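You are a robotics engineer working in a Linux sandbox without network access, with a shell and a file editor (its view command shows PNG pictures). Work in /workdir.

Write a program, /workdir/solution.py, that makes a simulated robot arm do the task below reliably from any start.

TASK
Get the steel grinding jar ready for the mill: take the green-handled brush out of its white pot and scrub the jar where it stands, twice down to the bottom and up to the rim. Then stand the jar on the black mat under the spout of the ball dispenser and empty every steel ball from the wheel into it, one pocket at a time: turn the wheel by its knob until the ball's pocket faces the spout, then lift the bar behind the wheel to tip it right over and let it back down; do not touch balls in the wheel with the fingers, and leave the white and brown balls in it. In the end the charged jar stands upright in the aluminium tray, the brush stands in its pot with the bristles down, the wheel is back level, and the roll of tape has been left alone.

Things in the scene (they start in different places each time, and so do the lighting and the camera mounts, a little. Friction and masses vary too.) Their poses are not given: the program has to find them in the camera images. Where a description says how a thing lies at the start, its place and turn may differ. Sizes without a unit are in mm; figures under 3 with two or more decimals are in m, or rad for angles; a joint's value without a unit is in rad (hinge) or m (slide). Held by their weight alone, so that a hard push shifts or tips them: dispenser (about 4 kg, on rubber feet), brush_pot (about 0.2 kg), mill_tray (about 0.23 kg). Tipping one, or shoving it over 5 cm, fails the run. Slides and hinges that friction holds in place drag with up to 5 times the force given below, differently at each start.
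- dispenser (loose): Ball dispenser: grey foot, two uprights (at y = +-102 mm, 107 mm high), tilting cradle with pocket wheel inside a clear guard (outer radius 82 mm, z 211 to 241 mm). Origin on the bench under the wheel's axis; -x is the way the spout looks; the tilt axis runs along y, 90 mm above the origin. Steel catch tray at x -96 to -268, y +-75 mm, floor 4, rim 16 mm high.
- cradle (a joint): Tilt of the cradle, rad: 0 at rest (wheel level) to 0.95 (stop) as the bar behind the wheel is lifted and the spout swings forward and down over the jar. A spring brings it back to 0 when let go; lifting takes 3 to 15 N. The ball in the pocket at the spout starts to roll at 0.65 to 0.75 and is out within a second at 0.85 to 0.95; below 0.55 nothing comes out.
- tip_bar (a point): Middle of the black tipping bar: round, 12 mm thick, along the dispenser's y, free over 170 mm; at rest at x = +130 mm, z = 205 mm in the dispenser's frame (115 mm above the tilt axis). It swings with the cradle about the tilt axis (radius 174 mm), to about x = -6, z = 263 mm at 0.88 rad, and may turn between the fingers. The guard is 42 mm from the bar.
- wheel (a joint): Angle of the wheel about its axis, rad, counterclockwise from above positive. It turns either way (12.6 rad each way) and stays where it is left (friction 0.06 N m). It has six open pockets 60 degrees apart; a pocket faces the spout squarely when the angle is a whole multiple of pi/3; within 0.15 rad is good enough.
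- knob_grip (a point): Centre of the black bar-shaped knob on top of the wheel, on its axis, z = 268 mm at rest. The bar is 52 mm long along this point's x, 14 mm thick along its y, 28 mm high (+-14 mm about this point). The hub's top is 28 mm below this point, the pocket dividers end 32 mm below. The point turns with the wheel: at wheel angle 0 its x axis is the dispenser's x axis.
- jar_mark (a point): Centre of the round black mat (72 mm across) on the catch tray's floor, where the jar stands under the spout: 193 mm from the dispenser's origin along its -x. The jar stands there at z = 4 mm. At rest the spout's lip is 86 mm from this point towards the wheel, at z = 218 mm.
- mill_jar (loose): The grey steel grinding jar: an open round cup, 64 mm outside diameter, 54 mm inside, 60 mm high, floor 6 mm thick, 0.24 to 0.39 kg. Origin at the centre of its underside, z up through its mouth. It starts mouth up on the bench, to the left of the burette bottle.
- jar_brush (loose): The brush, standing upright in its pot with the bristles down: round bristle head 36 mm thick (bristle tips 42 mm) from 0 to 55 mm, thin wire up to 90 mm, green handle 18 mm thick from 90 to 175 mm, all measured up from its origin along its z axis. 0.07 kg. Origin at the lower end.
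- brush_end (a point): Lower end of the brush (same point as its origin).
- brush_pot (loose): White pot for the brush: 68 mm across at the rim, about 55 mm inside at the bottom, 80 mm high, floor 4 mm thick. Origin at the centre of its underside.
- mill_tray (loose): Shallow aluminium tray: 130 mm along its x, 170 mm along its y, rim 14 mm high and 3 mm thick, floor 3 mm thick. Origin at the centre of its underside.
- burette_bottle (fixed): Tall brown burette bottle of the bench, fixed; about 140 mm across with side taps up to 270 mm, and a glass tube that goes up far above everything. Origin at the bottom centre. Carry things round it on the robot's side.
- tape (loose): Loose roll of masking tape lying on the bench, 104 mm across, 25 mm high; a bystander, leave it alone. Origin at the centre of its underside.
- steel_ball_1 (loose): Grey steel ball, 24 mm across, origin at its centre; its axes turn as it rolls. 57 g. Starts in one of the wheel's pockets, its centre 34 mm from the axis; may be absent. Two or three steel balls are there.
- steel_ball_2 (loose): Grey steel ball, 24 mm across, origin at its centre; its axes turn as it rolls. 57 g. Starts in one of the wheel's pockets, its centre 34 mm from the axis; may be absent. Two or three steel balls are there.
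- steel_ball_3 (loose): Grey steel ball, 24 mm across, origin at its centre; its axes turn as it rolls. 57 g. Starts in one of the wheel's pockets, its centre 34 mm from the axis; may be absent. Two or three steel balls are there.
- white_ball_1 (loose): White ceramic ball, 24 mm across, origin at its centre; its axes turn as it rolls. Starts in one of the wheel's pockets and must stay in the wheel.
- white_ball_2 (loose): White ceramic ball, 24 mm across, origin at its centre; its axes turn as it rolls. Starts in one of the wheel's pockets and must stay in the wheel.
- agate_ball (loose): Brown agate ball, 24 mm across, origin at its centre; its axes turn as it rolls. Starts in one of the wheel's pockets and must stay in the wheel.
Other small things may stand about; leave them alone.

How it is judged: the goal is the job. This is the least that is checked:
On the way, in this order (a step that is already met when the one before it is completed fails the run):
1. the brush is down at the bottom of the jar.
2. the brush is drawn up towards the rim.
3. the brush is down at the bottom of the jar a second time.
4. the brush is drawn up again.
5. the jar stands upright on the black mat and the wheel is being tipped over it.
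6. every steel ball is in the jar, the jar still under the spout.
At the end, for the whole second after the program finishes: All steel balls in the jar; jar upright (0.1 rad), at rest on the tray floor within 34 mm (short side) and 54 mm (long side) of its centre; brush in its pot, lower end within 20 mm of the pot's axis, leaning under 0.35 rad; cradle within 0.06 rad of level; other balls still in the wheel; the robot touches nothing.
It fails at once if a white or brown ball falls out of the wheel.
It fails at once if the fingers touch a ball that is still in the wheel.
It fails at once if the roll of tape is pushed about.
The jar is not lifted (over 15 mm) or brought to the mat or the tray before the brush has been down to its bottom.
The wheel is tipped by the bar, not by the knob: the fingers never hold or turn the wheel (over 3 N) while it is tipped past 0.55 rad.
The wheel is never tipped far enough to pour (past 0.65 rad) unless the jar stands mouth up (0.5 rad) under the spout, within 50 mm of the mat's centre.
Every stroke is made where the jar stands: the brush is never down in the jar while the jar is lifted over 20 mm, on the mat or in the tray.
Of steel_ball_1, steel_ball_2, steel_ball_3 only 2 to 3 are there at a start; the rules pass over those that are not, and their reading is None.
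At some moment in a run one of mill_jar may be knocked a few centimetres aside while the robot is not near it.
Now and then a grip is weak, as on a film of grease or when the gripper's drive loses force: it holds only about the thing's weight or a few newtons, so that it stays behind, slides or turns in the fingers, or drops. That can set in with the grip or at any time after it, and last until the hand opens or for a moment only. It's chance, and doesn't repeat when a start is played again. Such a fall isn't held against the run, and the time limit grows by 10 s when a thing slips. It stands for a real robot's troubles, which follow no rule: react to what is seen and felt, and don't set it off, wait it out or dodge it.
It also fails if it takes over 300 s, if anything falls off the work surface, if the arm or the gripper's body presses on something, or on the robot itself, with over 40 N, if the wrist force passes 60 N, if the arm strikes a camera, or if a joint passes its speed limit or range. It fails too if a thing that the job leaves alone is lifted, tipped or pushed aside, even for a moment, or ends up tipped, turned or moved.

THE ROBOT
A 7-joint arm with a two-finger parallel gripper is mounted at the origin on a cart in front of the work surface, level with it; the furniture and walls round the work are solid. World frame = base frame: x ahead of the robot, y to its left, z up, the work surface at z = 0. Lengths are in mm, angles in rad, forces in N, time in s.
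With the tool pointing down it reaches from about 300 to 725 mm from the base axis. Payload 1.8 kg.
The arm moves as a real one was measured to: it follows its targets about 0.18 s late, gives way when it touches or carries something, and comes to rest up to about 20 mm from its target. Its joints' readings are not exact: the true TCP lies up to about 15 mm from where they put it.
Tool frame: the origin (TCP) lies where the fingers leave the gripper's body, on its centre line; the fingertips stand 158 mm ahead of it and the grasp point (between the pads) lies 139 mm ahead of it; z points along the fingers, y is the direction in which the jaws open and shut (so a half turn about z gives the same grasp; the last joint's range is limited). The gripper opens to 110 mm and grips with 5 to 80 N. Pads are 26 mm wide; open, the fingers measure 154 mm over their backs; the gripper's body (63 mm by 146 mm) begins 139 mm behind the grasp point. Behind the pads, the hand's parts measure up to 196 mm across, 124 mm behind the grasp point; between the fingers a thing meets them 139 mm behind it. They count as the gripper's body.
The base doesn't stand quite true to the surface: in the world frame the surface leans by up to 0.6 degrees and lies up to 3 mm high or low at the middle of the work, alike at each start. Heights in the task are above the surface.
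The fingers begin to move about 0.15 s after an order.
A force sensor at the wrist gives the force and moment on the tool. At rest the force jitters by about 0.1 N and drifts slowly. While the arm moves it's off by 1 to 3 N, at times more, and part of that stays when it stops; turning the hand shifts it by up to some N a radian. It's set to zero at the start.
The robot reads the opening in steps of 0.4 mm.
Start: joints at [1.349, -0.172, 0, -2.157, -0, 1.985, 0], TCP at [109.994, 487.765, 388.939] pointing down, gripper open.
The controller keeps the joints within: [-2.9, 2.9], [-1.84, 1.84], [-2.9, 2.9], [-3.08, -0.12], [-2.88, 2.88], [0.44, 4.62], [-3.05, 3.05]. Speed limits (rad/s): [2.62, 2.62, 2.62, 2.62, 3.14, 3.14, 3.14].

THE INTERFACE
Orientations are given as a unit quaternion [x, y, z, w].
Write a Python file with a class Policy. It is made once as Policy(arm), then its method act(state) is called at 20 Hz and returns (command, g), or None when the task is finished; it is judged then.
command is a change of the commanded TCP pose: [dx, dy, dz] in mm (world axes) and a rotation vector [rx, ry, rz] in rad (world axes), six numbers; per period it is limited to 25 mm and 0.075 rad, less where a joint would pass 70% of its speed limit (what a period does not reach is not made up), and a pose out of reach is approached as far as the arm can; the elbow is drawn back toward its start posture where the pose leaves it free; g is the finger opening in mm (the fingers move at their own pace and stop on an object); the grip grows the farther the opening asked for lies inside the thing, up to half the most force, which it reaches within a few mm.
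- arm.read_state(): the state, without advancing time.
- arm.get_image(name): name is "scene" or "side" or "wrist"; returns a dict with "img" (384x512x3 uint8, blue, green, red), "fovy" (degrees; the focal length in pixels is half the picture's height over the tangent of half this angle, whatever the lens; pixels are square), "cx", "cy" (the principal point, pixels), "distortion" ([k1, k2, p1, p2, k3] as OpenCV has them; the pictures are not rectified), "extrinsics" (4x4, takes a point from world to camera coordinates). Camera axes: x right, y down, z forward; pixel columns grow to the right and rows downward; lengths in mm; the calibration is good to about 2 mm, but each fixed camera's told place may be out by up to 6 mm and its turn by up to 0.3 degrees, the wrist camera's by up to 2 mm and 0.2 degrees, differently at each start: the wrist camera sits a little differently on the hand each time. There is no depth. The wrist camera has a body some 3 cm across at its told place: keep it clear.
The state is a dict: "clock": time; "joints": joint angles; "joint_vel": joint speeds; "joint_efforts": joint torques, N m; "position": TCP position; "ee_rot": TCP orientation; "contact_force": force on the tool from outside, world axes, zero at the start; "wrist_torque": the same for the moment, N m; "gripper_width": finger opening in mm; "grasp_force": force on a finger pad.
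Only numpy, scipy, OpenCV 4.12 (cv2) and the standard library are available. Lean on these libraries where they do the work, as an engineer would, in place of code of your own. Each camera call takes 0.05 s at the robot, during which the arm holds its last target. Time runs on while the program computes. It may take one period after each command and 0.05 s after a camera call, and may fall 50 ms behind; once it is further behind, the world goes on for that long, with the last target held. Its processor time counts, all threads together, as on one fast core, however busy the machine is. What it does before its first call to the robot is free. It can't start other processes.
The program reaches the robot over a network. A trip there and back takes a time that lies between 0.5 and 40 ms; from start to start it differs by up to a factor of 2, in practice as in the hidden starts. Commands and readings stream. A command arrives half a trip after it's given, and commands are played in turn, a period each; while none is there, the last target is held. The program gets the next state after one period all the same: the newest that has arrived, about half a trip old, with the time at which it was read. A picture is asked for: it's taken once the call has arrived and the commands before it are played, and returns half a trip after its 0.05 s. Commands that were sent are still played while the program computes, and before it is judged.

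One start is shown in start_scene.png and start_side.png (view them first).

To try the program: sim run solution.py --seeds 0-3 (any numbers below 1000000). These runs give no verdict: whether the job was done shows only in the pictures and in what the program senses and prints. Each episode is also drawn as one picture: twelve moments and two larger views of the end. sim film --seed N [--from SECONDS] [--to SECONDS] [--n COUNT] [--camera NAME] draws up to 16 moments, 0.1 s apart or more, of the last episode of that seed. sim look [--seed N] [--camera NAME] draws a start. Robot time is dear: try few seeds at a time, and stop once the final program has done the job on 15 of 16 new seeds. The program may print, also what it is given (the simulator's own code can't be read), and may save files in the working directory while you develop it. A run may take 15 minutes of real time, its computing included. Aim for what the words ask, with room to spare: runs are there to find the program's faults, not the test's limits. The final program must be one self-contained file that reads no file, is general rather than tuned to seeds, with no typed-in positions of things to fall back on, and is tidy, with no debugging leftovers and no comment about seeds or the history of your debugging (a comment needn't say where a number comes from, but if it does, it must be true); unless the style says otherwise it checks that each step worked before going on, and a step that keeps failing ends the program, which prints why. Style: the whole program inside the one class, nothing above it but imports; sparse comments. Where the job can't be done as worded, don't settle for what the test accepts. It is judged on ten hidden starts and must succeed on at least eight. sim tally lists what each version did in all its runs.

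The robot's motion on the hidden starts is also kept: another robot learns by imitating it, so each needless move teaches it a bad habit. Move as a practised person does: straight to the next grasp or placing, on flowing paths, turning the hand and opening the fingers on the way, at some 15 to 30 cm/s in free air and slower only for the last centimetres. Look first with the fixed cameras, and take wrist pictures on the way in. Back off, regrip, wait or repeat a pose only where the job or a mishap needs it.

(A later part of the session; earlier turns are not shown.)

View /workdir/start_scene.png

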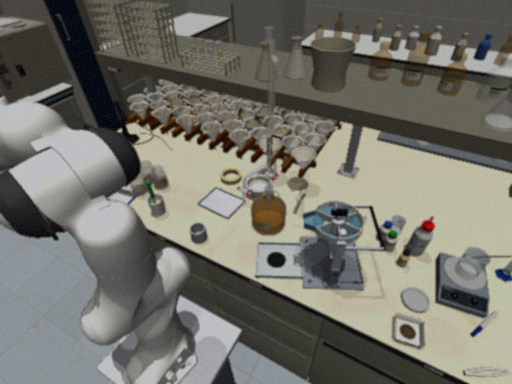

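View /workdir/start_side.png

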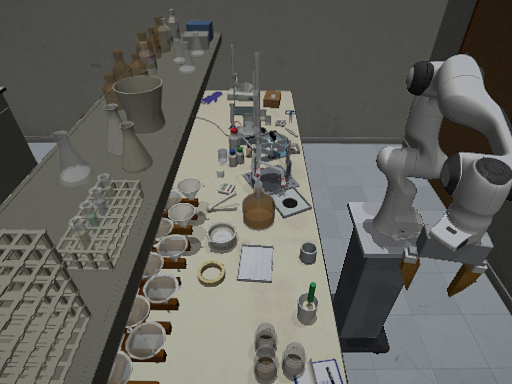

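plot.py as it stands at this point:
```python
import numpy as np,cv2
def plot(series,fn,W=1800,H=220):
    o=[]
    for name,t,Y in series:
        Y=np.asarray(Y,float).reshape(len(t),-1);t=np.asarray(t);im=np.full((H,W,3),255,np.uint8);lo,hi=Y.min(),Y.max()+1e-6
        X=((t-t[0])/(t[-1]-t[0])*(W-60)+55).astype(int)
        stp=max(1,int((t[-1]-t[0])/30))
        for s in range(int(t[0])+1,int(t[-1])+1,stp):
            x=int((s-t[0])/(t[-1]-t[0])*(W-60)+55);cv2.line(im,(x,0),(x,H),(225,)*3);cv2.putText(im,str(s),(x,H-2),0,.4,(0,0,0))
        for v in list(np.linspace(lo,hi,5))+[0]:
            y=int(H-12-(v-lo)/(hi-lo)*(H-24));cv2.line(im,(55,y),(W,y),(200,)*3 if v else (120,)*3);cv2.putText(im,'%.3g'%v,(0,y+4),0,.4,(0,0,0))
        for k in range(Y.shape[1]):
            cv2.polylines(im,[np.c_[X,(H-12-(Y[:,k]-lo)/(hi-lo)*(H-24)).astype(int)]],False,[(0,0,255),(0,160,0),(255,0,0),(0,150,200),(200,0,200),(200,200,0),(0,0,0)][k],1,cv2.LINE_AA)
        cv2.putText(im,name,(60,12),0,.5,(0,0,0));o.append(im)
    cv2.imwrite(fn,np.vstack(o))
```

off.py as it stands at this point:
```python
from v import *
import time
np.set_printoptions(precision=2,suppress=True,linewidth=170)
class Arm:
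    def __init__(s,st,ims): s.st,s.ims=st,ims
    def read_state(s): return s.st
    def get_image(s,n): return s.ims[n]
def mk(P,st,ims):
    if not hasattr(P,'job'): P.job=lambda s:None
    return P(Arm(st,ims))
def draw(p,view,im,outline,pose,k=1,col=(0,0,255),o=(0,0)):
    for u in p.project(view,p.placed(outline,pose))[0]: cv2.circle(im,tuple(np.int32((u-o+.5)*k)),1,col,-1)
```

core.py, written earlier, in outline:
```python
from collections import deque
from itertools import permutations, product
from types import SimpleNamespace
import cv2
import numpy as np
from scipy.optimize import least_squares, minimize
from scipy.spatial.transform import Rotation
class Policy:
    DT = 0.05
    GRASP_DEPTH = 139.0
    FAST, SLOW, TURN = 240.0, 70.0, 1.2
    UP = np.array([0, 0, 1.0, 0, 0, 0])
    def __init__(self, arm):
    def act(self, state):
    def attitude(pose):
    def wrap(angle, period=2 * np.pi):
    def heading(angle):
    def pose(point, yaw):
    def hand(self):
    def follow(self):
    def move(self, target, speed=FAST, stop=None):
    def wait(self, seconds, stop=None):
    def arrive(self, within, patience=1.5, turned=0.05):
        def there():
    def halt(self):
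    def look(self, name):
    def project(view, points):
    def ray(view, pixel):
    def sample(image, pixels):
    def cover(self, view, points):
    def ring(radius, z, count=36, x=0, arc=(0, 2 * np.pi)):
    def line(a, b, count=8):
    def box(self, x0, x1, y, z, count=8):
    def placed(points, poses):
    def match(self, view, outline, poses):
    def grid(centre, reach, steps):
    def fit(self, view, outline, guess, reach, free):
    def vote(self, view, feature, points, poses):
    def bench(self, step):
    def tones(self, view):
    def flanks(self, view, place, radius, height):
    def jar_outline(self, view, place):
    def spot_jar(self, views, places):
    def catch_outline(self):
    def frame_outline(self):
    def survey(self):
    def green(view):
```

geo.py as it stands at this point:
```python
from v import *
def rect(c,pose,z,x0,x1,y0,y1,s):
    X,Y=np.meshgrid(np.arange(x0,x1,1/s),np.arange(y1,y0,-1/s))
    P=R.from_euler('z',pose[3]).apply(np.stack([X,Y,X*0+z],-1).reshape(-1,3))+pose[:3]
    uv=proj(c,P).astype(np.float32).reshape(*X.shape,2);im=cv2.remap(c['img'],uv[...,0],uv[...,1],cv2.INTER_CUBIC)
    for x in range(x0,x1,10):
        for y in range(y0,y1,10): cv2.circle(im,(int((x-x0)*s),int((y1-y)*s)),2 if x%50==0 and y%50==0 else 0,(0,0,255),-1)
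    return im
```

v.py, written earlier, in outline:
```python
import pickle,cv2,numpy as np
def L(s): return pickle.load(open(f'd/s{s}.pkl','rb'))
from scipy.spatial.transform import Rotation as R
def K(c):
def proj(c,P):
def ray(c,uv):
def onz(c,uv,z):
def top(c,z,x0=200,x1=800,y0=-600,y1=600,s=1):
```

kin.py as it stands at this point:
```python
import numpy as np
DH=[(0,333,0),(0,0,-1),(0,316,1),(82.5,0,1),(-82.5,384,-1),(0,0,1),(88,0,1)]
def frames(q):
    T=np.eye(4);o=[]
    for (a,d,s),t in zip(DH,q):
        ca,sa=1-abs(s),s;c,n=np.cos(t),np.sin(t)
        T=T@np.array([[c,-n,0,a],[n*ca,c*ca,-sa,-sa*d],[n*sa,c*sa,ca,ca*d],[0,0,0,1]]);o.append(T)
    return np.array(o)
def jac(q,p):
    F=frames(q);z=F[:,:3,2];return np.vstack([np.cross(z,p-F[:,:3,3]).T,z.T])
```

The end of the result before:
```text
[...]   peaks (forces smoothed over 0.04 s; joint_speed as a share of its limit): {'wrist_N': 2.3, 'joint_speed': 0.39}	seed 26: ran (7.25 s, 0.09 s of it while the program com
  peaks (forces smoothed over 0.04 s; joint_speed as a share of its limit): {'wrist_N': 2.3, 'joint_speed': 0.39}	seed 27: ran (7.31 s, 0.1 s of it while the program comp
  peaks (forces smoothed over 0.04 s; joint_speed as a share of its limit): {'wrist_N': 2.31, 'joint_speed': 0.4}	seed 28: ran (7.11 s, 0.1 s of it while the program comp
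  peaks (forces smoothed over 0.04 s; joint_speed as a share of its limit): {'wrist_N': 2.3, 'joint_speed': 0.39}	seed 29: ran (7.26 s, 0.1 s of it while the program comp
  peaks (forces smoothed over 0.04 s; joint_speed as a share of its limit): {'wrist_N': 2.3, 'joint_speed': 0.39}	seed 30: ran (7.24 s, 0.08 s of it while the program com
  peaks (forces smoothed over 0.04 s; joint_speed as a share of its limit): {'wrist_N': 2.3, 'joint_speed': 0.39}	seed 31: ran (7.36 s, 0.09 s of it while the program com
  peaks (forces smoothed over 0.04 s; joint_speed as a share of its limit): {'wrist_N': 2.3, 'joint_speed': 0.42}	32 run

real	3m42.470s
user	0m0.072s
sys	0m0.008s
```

```bash
cd /workdir; cat > pl.py <<'E'
import sys,pickle,numpy as np;from plot import plot
log,ims=pickle.load(open(f'd/{sys.argv[1]}.pkl','rb'))
if len(sys.argv)>2: log=[l for l in log if float(sys.argv[2])<=l[0]['clock']<=float(sys.argv[3])]
t=np.array([l[0]['clock'] for l in log]);H=np.array([l[5] for l in log]);X=np.array([l[4] for l in log])
plot([('pos',t,H[:,:3]),('speed',t,np.linalg.norm(np.gradient(H[:,:3],t,axis=0),axis=1)),('err',t,(H-X)[:,:3]),('rot',t,(H-X)[:,3:]),('F',t,[l[0]['contact_force'] for l in log]),('q',t,[l[0]['joints'] for l in log]),('g',t,[(l[0]['gripper_width'],l[0]['grasp_force'],l[6]) for l in log])],'pl.png',H=190)
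E
python3 pl.py b1
cat > t3.py <<'E'
from off import *
from core import Policy
from geo import rect
rows=[];D={}
for s in range(32):
    log,ims=pickle.load(open(f'd/b{s}.pkl','rb'))
    if len(ims)<4: continue
    p=mk(Policy,log[0][0],{x[1]:x[3] for x in ims[:2]});p.survey();r=[]
    spokes=np.vstack([p.line(p.heading(a)*24+p.heading(a+np.pi/2)*o+[0,0,236],p.heading(a)*74+p.heading(a+np.pi/2)*o+[0,0,236],5) for a in np.pi/6+np.arange(6)*np.pi/3 for o in (-1.5,1.5)])
    ol=np.vstack([spokes,p.ring(82,241,30,arc=(-2.6,2.6)),p.ring(78.5,241,30,arc=(-2.6,2.6)),p.line((124,-80,205),(124,80,205),16),p.line((136,-80,205),(136,80,205),16)])
    out=[];D[s]=[]
    for x in ims[2:]:
        p.arm.ims['wrist']=x[3];v=p.look('wrist');t=time.process_time()
        q,m=p.fit(v,ol,p.dispenser,[22,22,0,0],'xyzr');out.append(np.r_[(q-p.dispenser)*[1,1,1,100],m]);D[s].append((v.image,q))
        r.append(rect(x[3],q,212,-57,57,-57,57,1.4))
    print(s,'%.3f'%(time.process_time()-t),*[np.round(o,1) for o in out])
    im=np.hstack([r[0],r[1],r[3]]);cv2.putText(im,str(s),(0,15),0,.6,(0,255,255),2);rows.append(im)
while len(rows)%4: rows.append(rows[0]*0)
cv2.imwrite('t.png',np.vstack([np.hstack(rows[i:i+4]) for i in range(0,len(rows),4)]))
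E
python3 t3.py
```

View /workdir/t.png

View /workdir/pl.png

```text
0 0.017 [  1.7 -13.1   6.9   5.    0.4] [  0.8 -16.2   1.8   2.6   0.5] [ -1.5 -13.6   2.3   2.2   0.4] [ -1.5 -15.6  -0.7   0.2   0.4]
1 0.017 [ -0.9 -16.3   4.2  -1.3   0.5] [ -2.3 -15.6   6.3  -0.7   0.6] [ -3.1 -13.    5.6  -1.2   0.5] [ -2.3 -12.2   6.2  -1.1   0.6]
2 0.022 [  6.1 -20.7   3.6   1.6   0.5] [  4.7 -19.6   5.5   2.3   0.6] [  3.1 -20.3   3.5  -0.5   0.4] [  3.6 -18.4   6.6   1.3   0.6]
3 0.023 [ -0.7 -14.2   3.4  -6.5   0.5] [ -2.1 -12.9   5.9  -5.6   0.5] [ -1.1 -12.5   4.7  -3.6   0.3] [ -1.9 -11.5   5.3  -6.7   0.5]
4 0.017 [ -1.  -14.9   3.8   0.5   0.6] [ -2.7 -17.3   0.   -0.1   0.5] [ -1.7 -15.    2.2  -1.7   0.4] [  0.4 -13.4   6.2   0.4   0.5]
5 0.015 [ -2.4 -12.8   2.2  -6.9   0.5] [ -3.2 -10.7   4.6  -5.9   0.6] [ -1.5 -11.8   3.5  -7.3   0.5] [  0.7 -15.3   0.9  -0.4   0.4]
6 0.018 [ -5.8 -19.4  -1.5   4.    0.4] [ -7.  -17.6   5.1   3.4   0.5] [ -7.5 -17.4  -0.9   5.    0.4] [ -7.5 -19.    1.2  -0.9   0.4]
7 0.018 [  6.1 -17.3  -0.7  -2.    0.5] [  5.1 -18.3   0.4   0.6   0.5] [  4.4 -12.9   6.2  -2.7   0.5] [  2.7 -15.    1.5   0.1   0.4]
8 0.019 [ -6.6 -15.2   4.1   4.4   0.5] [ -8.1 -14.4   4.3   4.    0.6] [-10.  -14.5   2.5   0.8   0.4] [ -7.8 -12.6   0.6   1.4   0.4]
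9 0.020 [  1.7 -18.1   4.    3.1   0.5] [ -0.  -16.9   5.1   2.4   0.6] [ -1.9 -17.6  -0.5   0.    0.4] [  0.7 -19.5   0.4  -1.2   0.4]
10 0.019 [ -7.6 -19.4   3.2   0.7   0.6] [ -8.6 -18.1   5.6   0.7   0.6] [ -8.5 -15.7   5.3   0.    0.5] [ -7.7 -15.1   6.1   0.    0.6]
11 0.020 [ 12.  -14.    0.8  -4.9   0.4] [ 10.1 -12.8   2.3  -4.6   0.6] [  8.2 -10.7   4.3  -5.5   0.5] [  7.9 -10.8   3.9  -4.4   0.5]
13 0.020 [  1.4 -12.9   6.1  -7.    0.5] [  0.4 -13.    6.3  -6.6   0.6] [  1.  -12.4   7.3  -6.6   0.4] [ -1.8 -16.    1.7  -4.9   0.4]
14 0.039 [ -1.3 -19.9   5.1   2.8   0.5] [ -0.2 -21.3   1.5   0.5   0.5] [ -2.5 -18.6   6.1   2.1   0.5] [ -2.3 -18.4   7.    1.8   0.6]
15 0.018 [  0.6 -14.5   2.8   1.9   0.4] [  1.3 -13.6   5.2  -0.2   0.5] [ 0.3 -8.3  6.6  0.3  0.5] [ 0.2 -6.6 -0.5 -0.6  0.4]
16 0.019 [  0.6 -19.1   1.    2.3   0.5] [ -1.3 -16.2   8.7   2.3   0.6] [ -3.9 -17.6   1.7  -0.6   0.4] [ -3.4 -17.1   3.7  -0.6   0.4]
17 0.020 [ -4.  -16.5   5.7  -4.6   0.5] [ -5.  -15.2   7.5  -4.1   0.6] [ -2.5 -15.    1.3  -2.9   0.4] [ -3.6 -17.3   3.9  -3.3   0.4]
18 0.018 [  4.2 -16.6   0.9   7.2   0.4] [  0.7 -12.7   7.3   5.9   0.5] [  0.3 -10.5   6.7   7.9   0.4] [ -1.4 -15.7  -0.1   1.1   0.4]
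19 0.020 [  7.9 -18.3  -0.5  -0.4   0.4] [  6.2 -16.5   5.8  -1.5   0.6] [  7.4 -13.6  -1.9  -0.5   0.4] [  7.9 -13.3   5.9  -2.3   0.5]
20 0.018 [-2.7 -9.5  5.7 -2.9  0.5] [ -2.8 -13.    1.2  -0.2   0.5] [-7.6 -7.5 -0.2 -3.   0.4] [-8.1 -8.6 -2.7  0.6  0.4]
21 0.020 [ -9.  -16.4   2.9   0.    0.5] [-10.2 -14.4   6.1   0.1   0.6] [-12.5 -12.7   0.2   0.1   0.4] [ -8.7 -14.1   6.8  -0.2   0.5]
22 0.017 [ 12.9 -12.6   3.    2.    0.5] [ 11.4 -12.    4.7   1.2   0.6] [ 11.5 -11.2   4.7   1.9   0.5] [ 10.3 -15.9  -0.4   1.7   0.5]
23 0.021 [  3.9 -16.    2.3   2.7   0.4] [  2.2 -14.3   3.6   2.3   0.5] [  2.2 -10.9   7.5   2.5   0.5] [  2.2 -10.9   7.5   2.3   0.6]
24 0.016 [  3.5 -14.3   2.8   0.3   0.5] [  1.8 -13.7   4.2   0.    0.6] [  4.2 -10.9   3.8   0.    0.5] [  4.9 -15.1  -0.1  -0.    0.4]
25 0.020 [ 7.9 -8.8  2.3 -6.7  0.5] [ 5.6 -7.9  2.7 -6.6  0.6] [ 5.9 -4.6  4.  -7.   0.5] [ 6.5 -6.4 -0.4 -3.6  0.5]
26 0.022 [  7.8 -25.1   2.8   2.5   0.4] [  5.5 -23.7   5.6   2.6   0.6] [  3.7 -20.5   6.3   0.8   0.5] [  4.3 -19.9   6.3   2.8   0.6]
27 0.018 [  2.4 -20.1  -0.5   6.1   0.5] [  0.6 -17.6   5.8   6.    0.6] [ -0.6 -20.7  -5.5   5.8   0.4] [ -1.2 -17.9  -2.8   2.5   0.4]
28 0.019 [  5.8 -17.8   0.6  -7.    0.5] [  4.3 -17.1   3.   -7.    0.6] [  5.7 -15.2   3.9  -6.8   0.5] [  5.1 -20.7  -1.1  -0.4   0.4]
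29 0.015 [ -4.3 -10.3   0.5  -2.9   0.5] [ -5.1 -12.3  -0.3  -0.7   0.5] [-7.5 -6.1  5.6 -5.5  0.5] [-7.4 -5.9  5.8 -4.7  0.6]
30 0.021 [ -9.1 -17.6   1.1   1.4   0.5] [ -9.4 -17.5   4.5   1.1   0.6] [-10.  -14.8   4.6  -0.4   0.5] [ -9.2 -14.6   5.2   1.3   0.6]
31 0.017 [ -2.  -12.7   3.7   0.1   0.6] [ -3.  -11.    7.3   0.6   0.6] [ -4.8 -15.   -0.6   0.3   0.4] [ -1.6 -13.3   6.5   0.    0.5]
```

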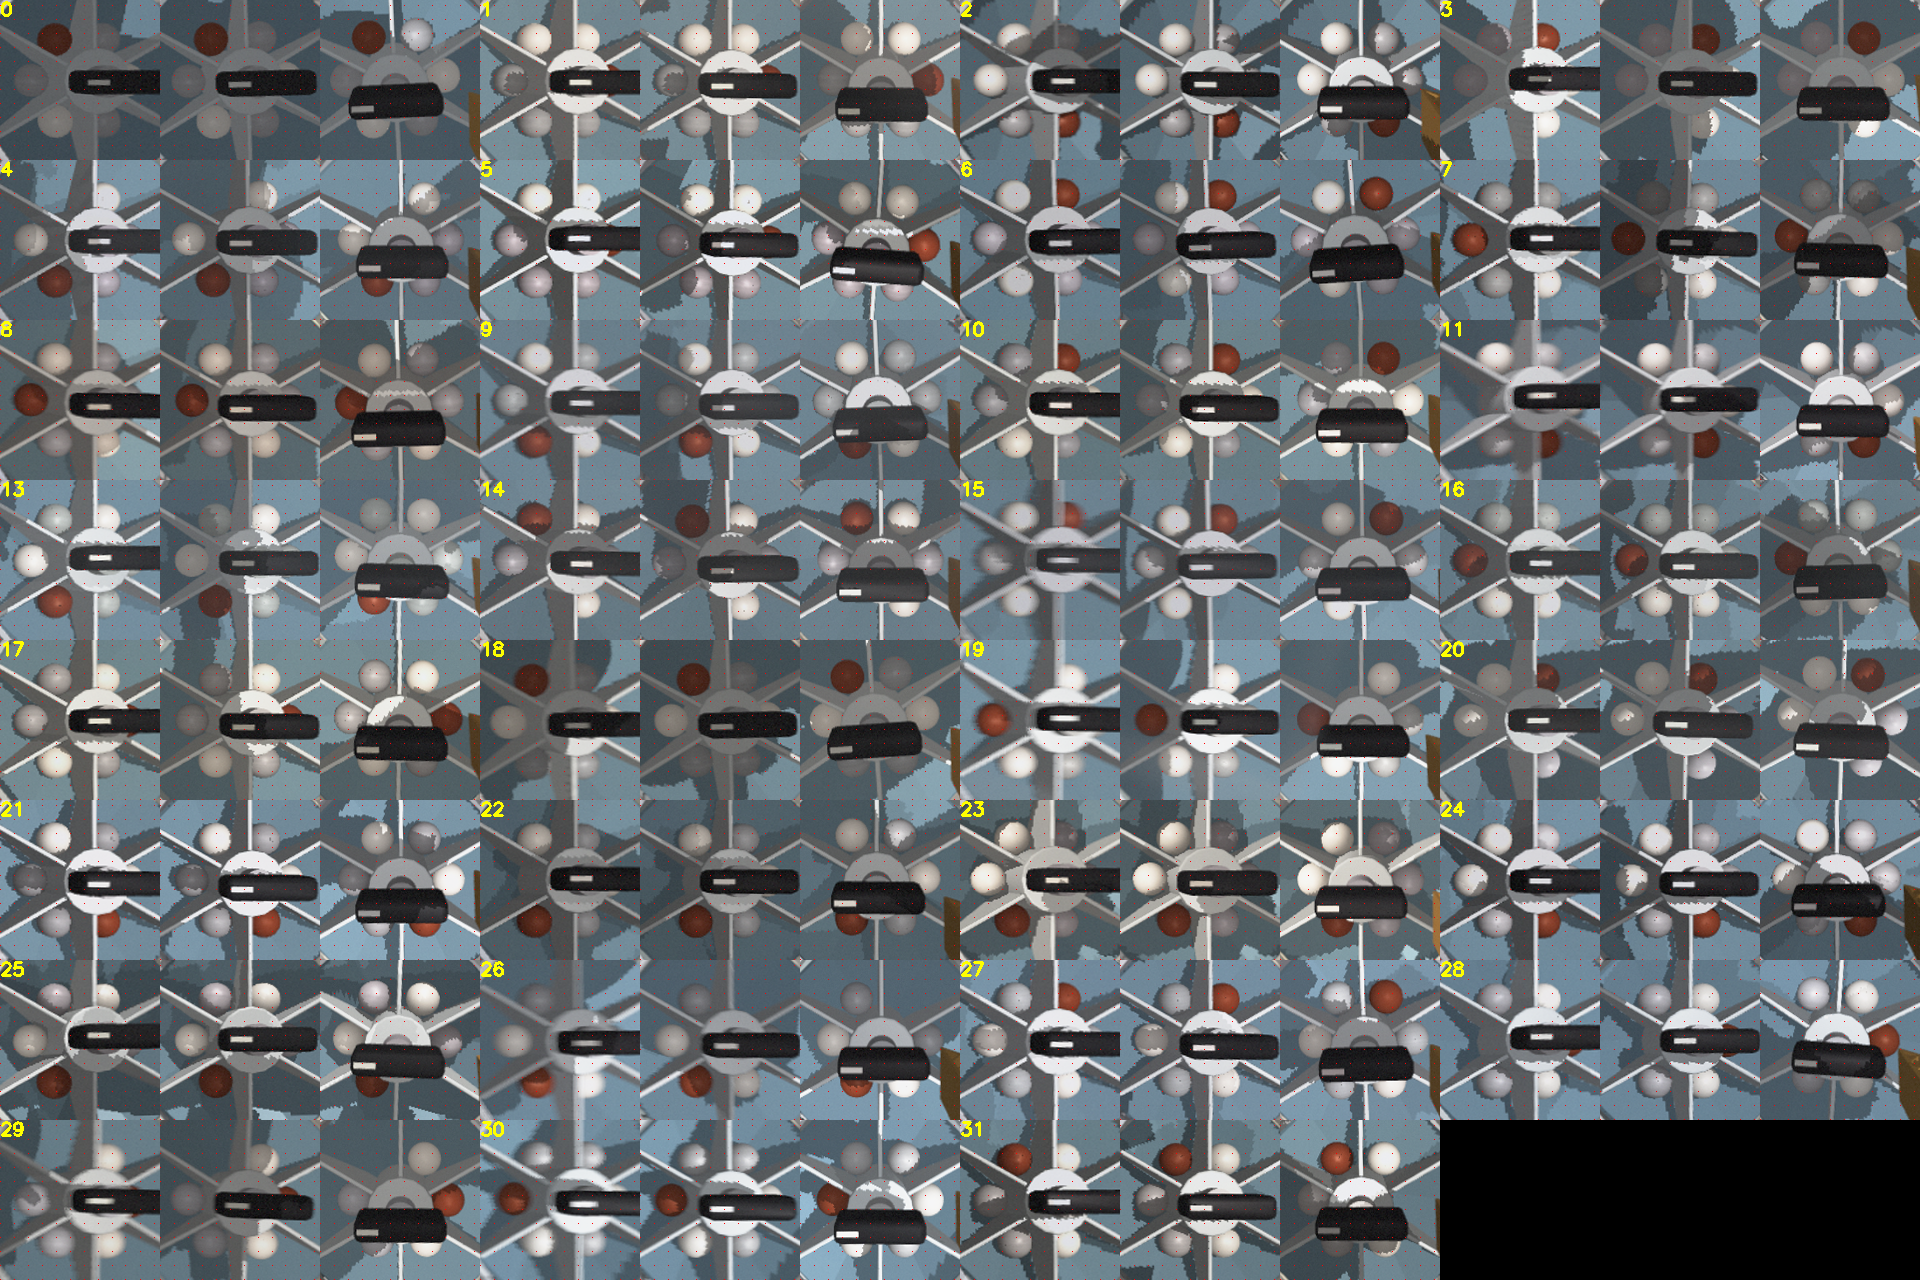

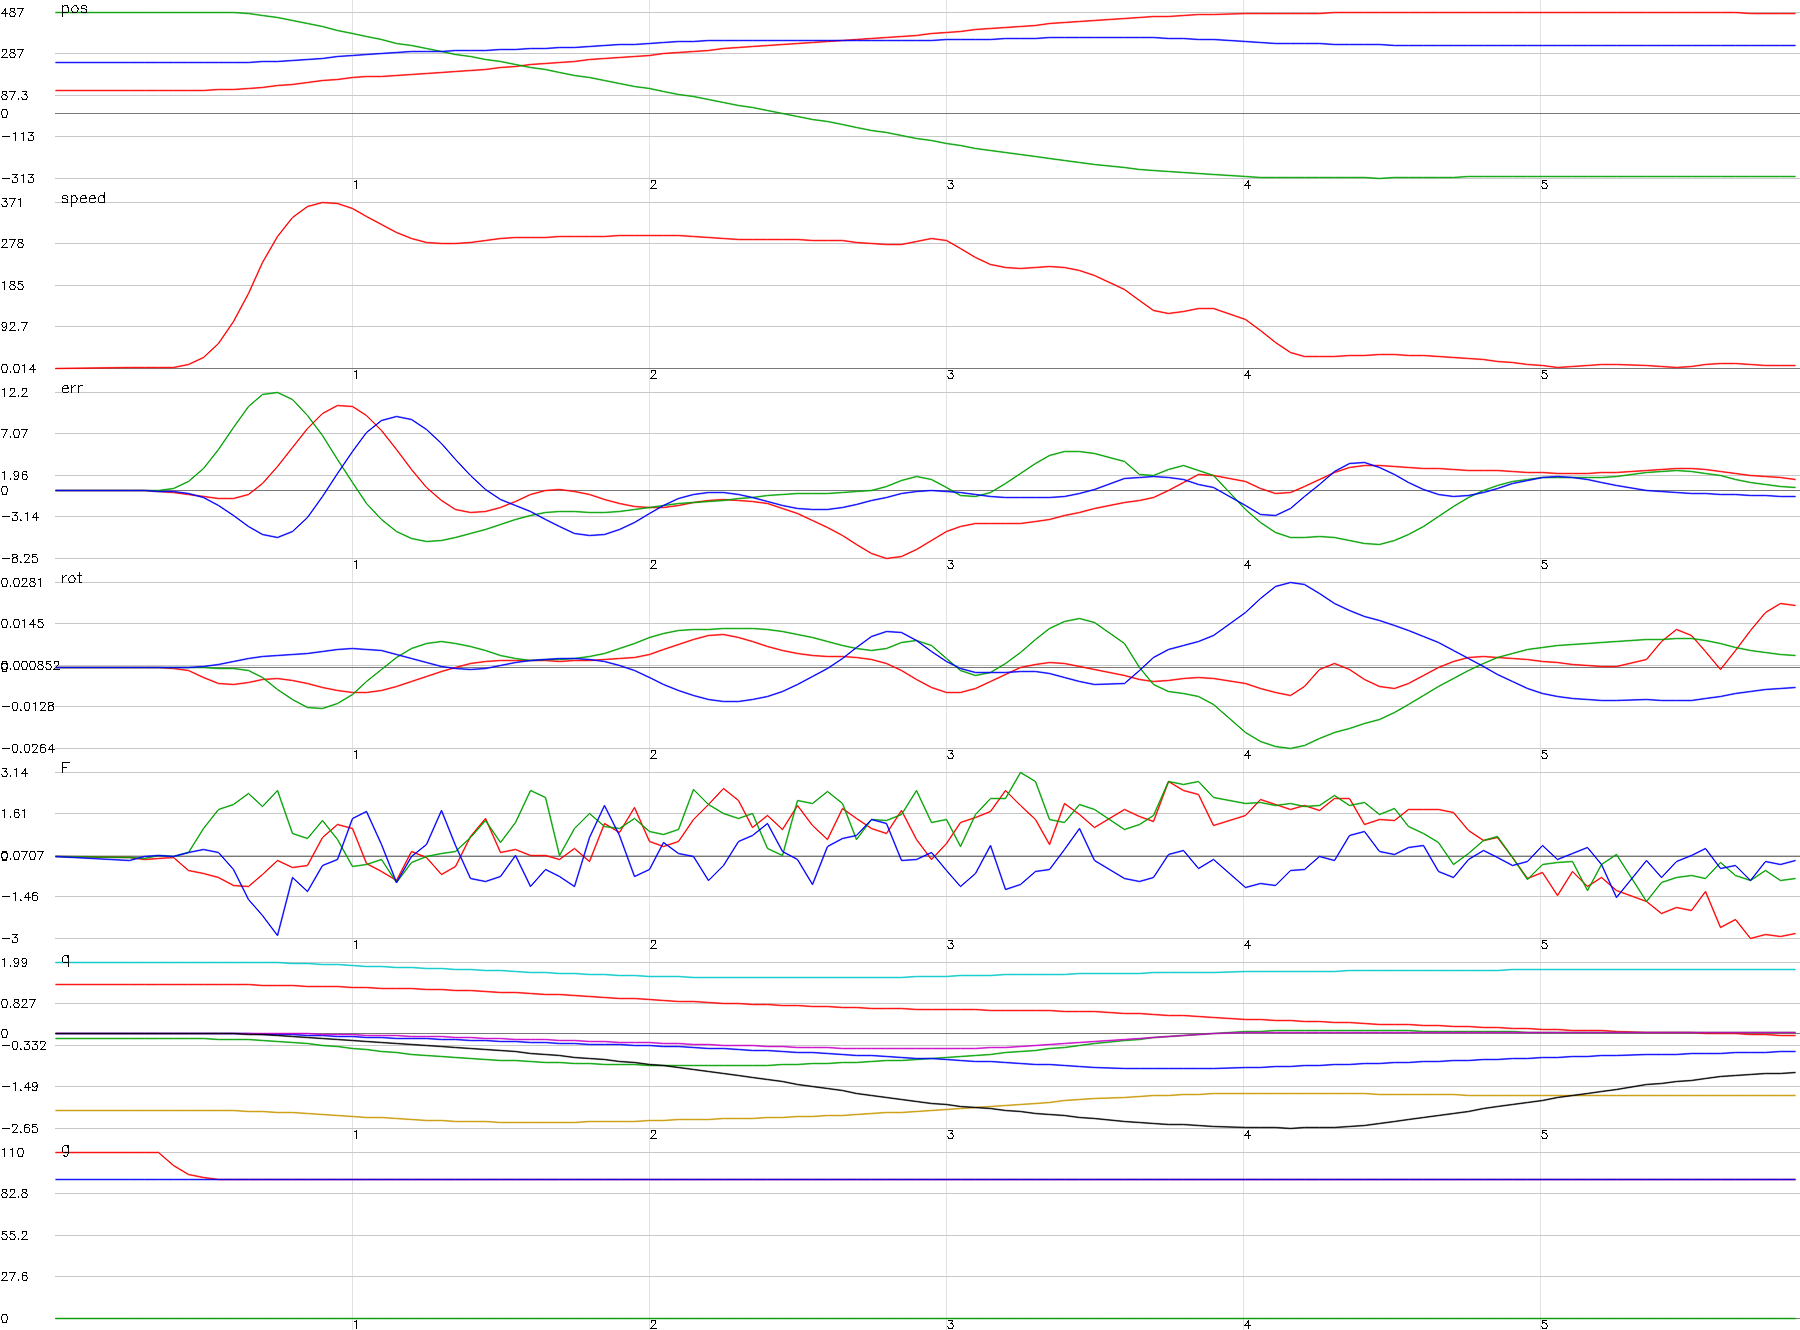

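```bash
cd /workdir; cat > idn2.py <<'E'
from v import *;from kin import *;from plot import plot
from core import Policy as P
from scipy.optimize import least_squares
np.set_printoptions(precision=4,suppress=True,linewidth=150)
def prep(name,lag):
    log,ims=pickle.load(open(f'd/{name}.pkl','rb'))
    t=np.array([l[0]['clock'] for l in log])
    Q=np.array([l[0]['joints'] for l in log]);V=np.array([l[0]['joint_vel'] for l in log]);A=np.gradient(V,t,axis=0)
    if name[0]=='a': C=np.array([np.r_[l[1]-[0,0,139],l[2],0,0] for l in log])
    else: C=np.array([log[0][5]]+[l[3] for l in log[:-1]])+[0,0,4.4,0,0,0]-np.r_[0,0,0,0,log[0][5][4:]]
    tt=np.c_[t[1:]-.0499,t[1:]].ravel();CC=np.stack([C[:-1],C[1:]],1).reshape(-1,6)
    S=np.zeros_like(Q)
    for i in range(1,len(Q)): S[i]=np.clip(S[i-1]+(Q[i]-Q[i-1])/.0003,-1,1)
    E=[];J=[]
    for i,l in enumerate(log):
        c=np.array([np.interp(t[i]-lag,tt,CC[:,k]) for k in range(6)]);r=P.attitude(c)
        E.append(np.r_[(c[:3]-139*r.apply([0,0,1])-l[0]['position'])/1000,(r*R.from_quat(l[0]['ee_rot']).inv()).as_rotvec()])
        j=jac(Q[i],l[0]['position']);j[:3]/=1000;J.append(j)
    return t,np.array(E),np.array(J),V,A,S
W=np.array([1000]*3+[300]*3)
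for lag in (.05,.1):
    t,E,J,V,A,S=prep('a1',lag)
    def res(x):
        Kq=np.array([40,30,50,25,35,25,10.])*np.exp(x[2:9]);Kx=np.r_[[750*np.exp(x[0])]*3,[15*np.exp(x[1])]*3]
        Jf=J.copy()
        K=np.einsum('nia,i,nib->nab',Jf,Kx,Jf)+np.diag(Kq);G=J@np.linalg.inv(K)
        JV=np.einsum('nia,na->ni',J,V)
        X=np.concatenate([G*V[:,None],G*S[:,None],G*A[:,None],G,np.einsum('nia,nja,nj->ni',G,J[:,:3],JV[:,:3])[...,None],np.einsum('nia,nja,nj->ni',G,J[:,3:],JV[:,3:])[...,None],JV[...,None]],2)*W[:,None]
        X=X.reshape(-1,X.shape[2]);y=(E*W).ravel();b=np.linalg.lstsq(X,y,rcond=None)[0];res.b=b;return np.r_[y-X@b,3*x]
    print(lag,res(np.zeros(9))[:-9].reshape(-1,6).std(0));print(res.b[:28].reshape(4,7),res.b[28:])
    r=least_squares(res,np.zeros(9));print(np.exp(r.x),r.fun[:-9].reshape(-1,6).std(0));print(res.b[:28].reshape(4,7),res.b[28:])
E
python3 idn2.py
```

```text
0.05 [2.6729 2.2548 3.6684 1.9429 2.5713 1.6495]
[[-6.7403  3.5384  0.3435  2.4273  1.1639 -0.623  -0.1528]
 [-1.4167  0.333  -0.3922  0.7999  0.4009  0.5593  0.3339]
 [ 3.0269  2.0689  2.0804  0.4389  0.6218 -0.1198  0.0845]
 [-1.9288 -3.6726  0.6273  2.3096  0.1537  0.1332  0.092 ]] [0.0805 0.1129 0.1361]
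[0.0782 0.5455 3.6268 1.3542 4.9121 0.7991 3.462  0.3504 1.0022] [2.4199 1.7126 2.496  1.4998 1.8308 1.6428]
[[-0.5234  3.0832  0.518   2.1116  1.8125 -0.3184  0.0026]
 [ 0.0246  0.5285  0.277   0.234   1.1297  0.2331  0.2412]
 [ 2.1721  1.0432  3.1443  0.4188  0.7419  0.0452  0.0779]
 [-1.0846 -1.0064  0.9887  0.2083  0.2413  0.0276  0.0567]] [-7.441   0.1215  0.1274]
0.1 [2.128  1.6942 2.8455 1.4012 2.1375 1.4483]
[[-6.9553  3.7422  0.4382  2.0966  0.4421 -0.7307 -0.2111]
 [-0.3977  0.3064 -0.4795  0.7785  0.4328  0.5625  0.3432]
 [ 1.3774  1.5213  1.5252  0.046   0.3539 -0.1032 -0.0303]
 [-0.7656 -3.6356  0.7524  2.3345  0.1682  0.1297  0.0954]] [ 0.1296 -0.0397  0.0946]
[0.1651 0.6541 3.0712 1.3667 3.6678 0.816  1.9851 0.4928 0.7534] [1.9116 1.4418 2.3409 1.3121 1.7218 1.4526]
[[ 0.0531  3.5323  2.0742  2.226   1.3662 -0.3148 -0.0018]
 [ 0.2597  0.5673  0.0337  0.2961  0.7425  0.33    0.2358]
 [ 1.1459  0.7902  1.782   0.2379  0.1544 -0.0008 -0.0153]
 [-0.6114 -1.3022  0.8035  0.4429  0.1254  0.0228  0.0599]] [-5.4056  0.1261  0.0777]
```

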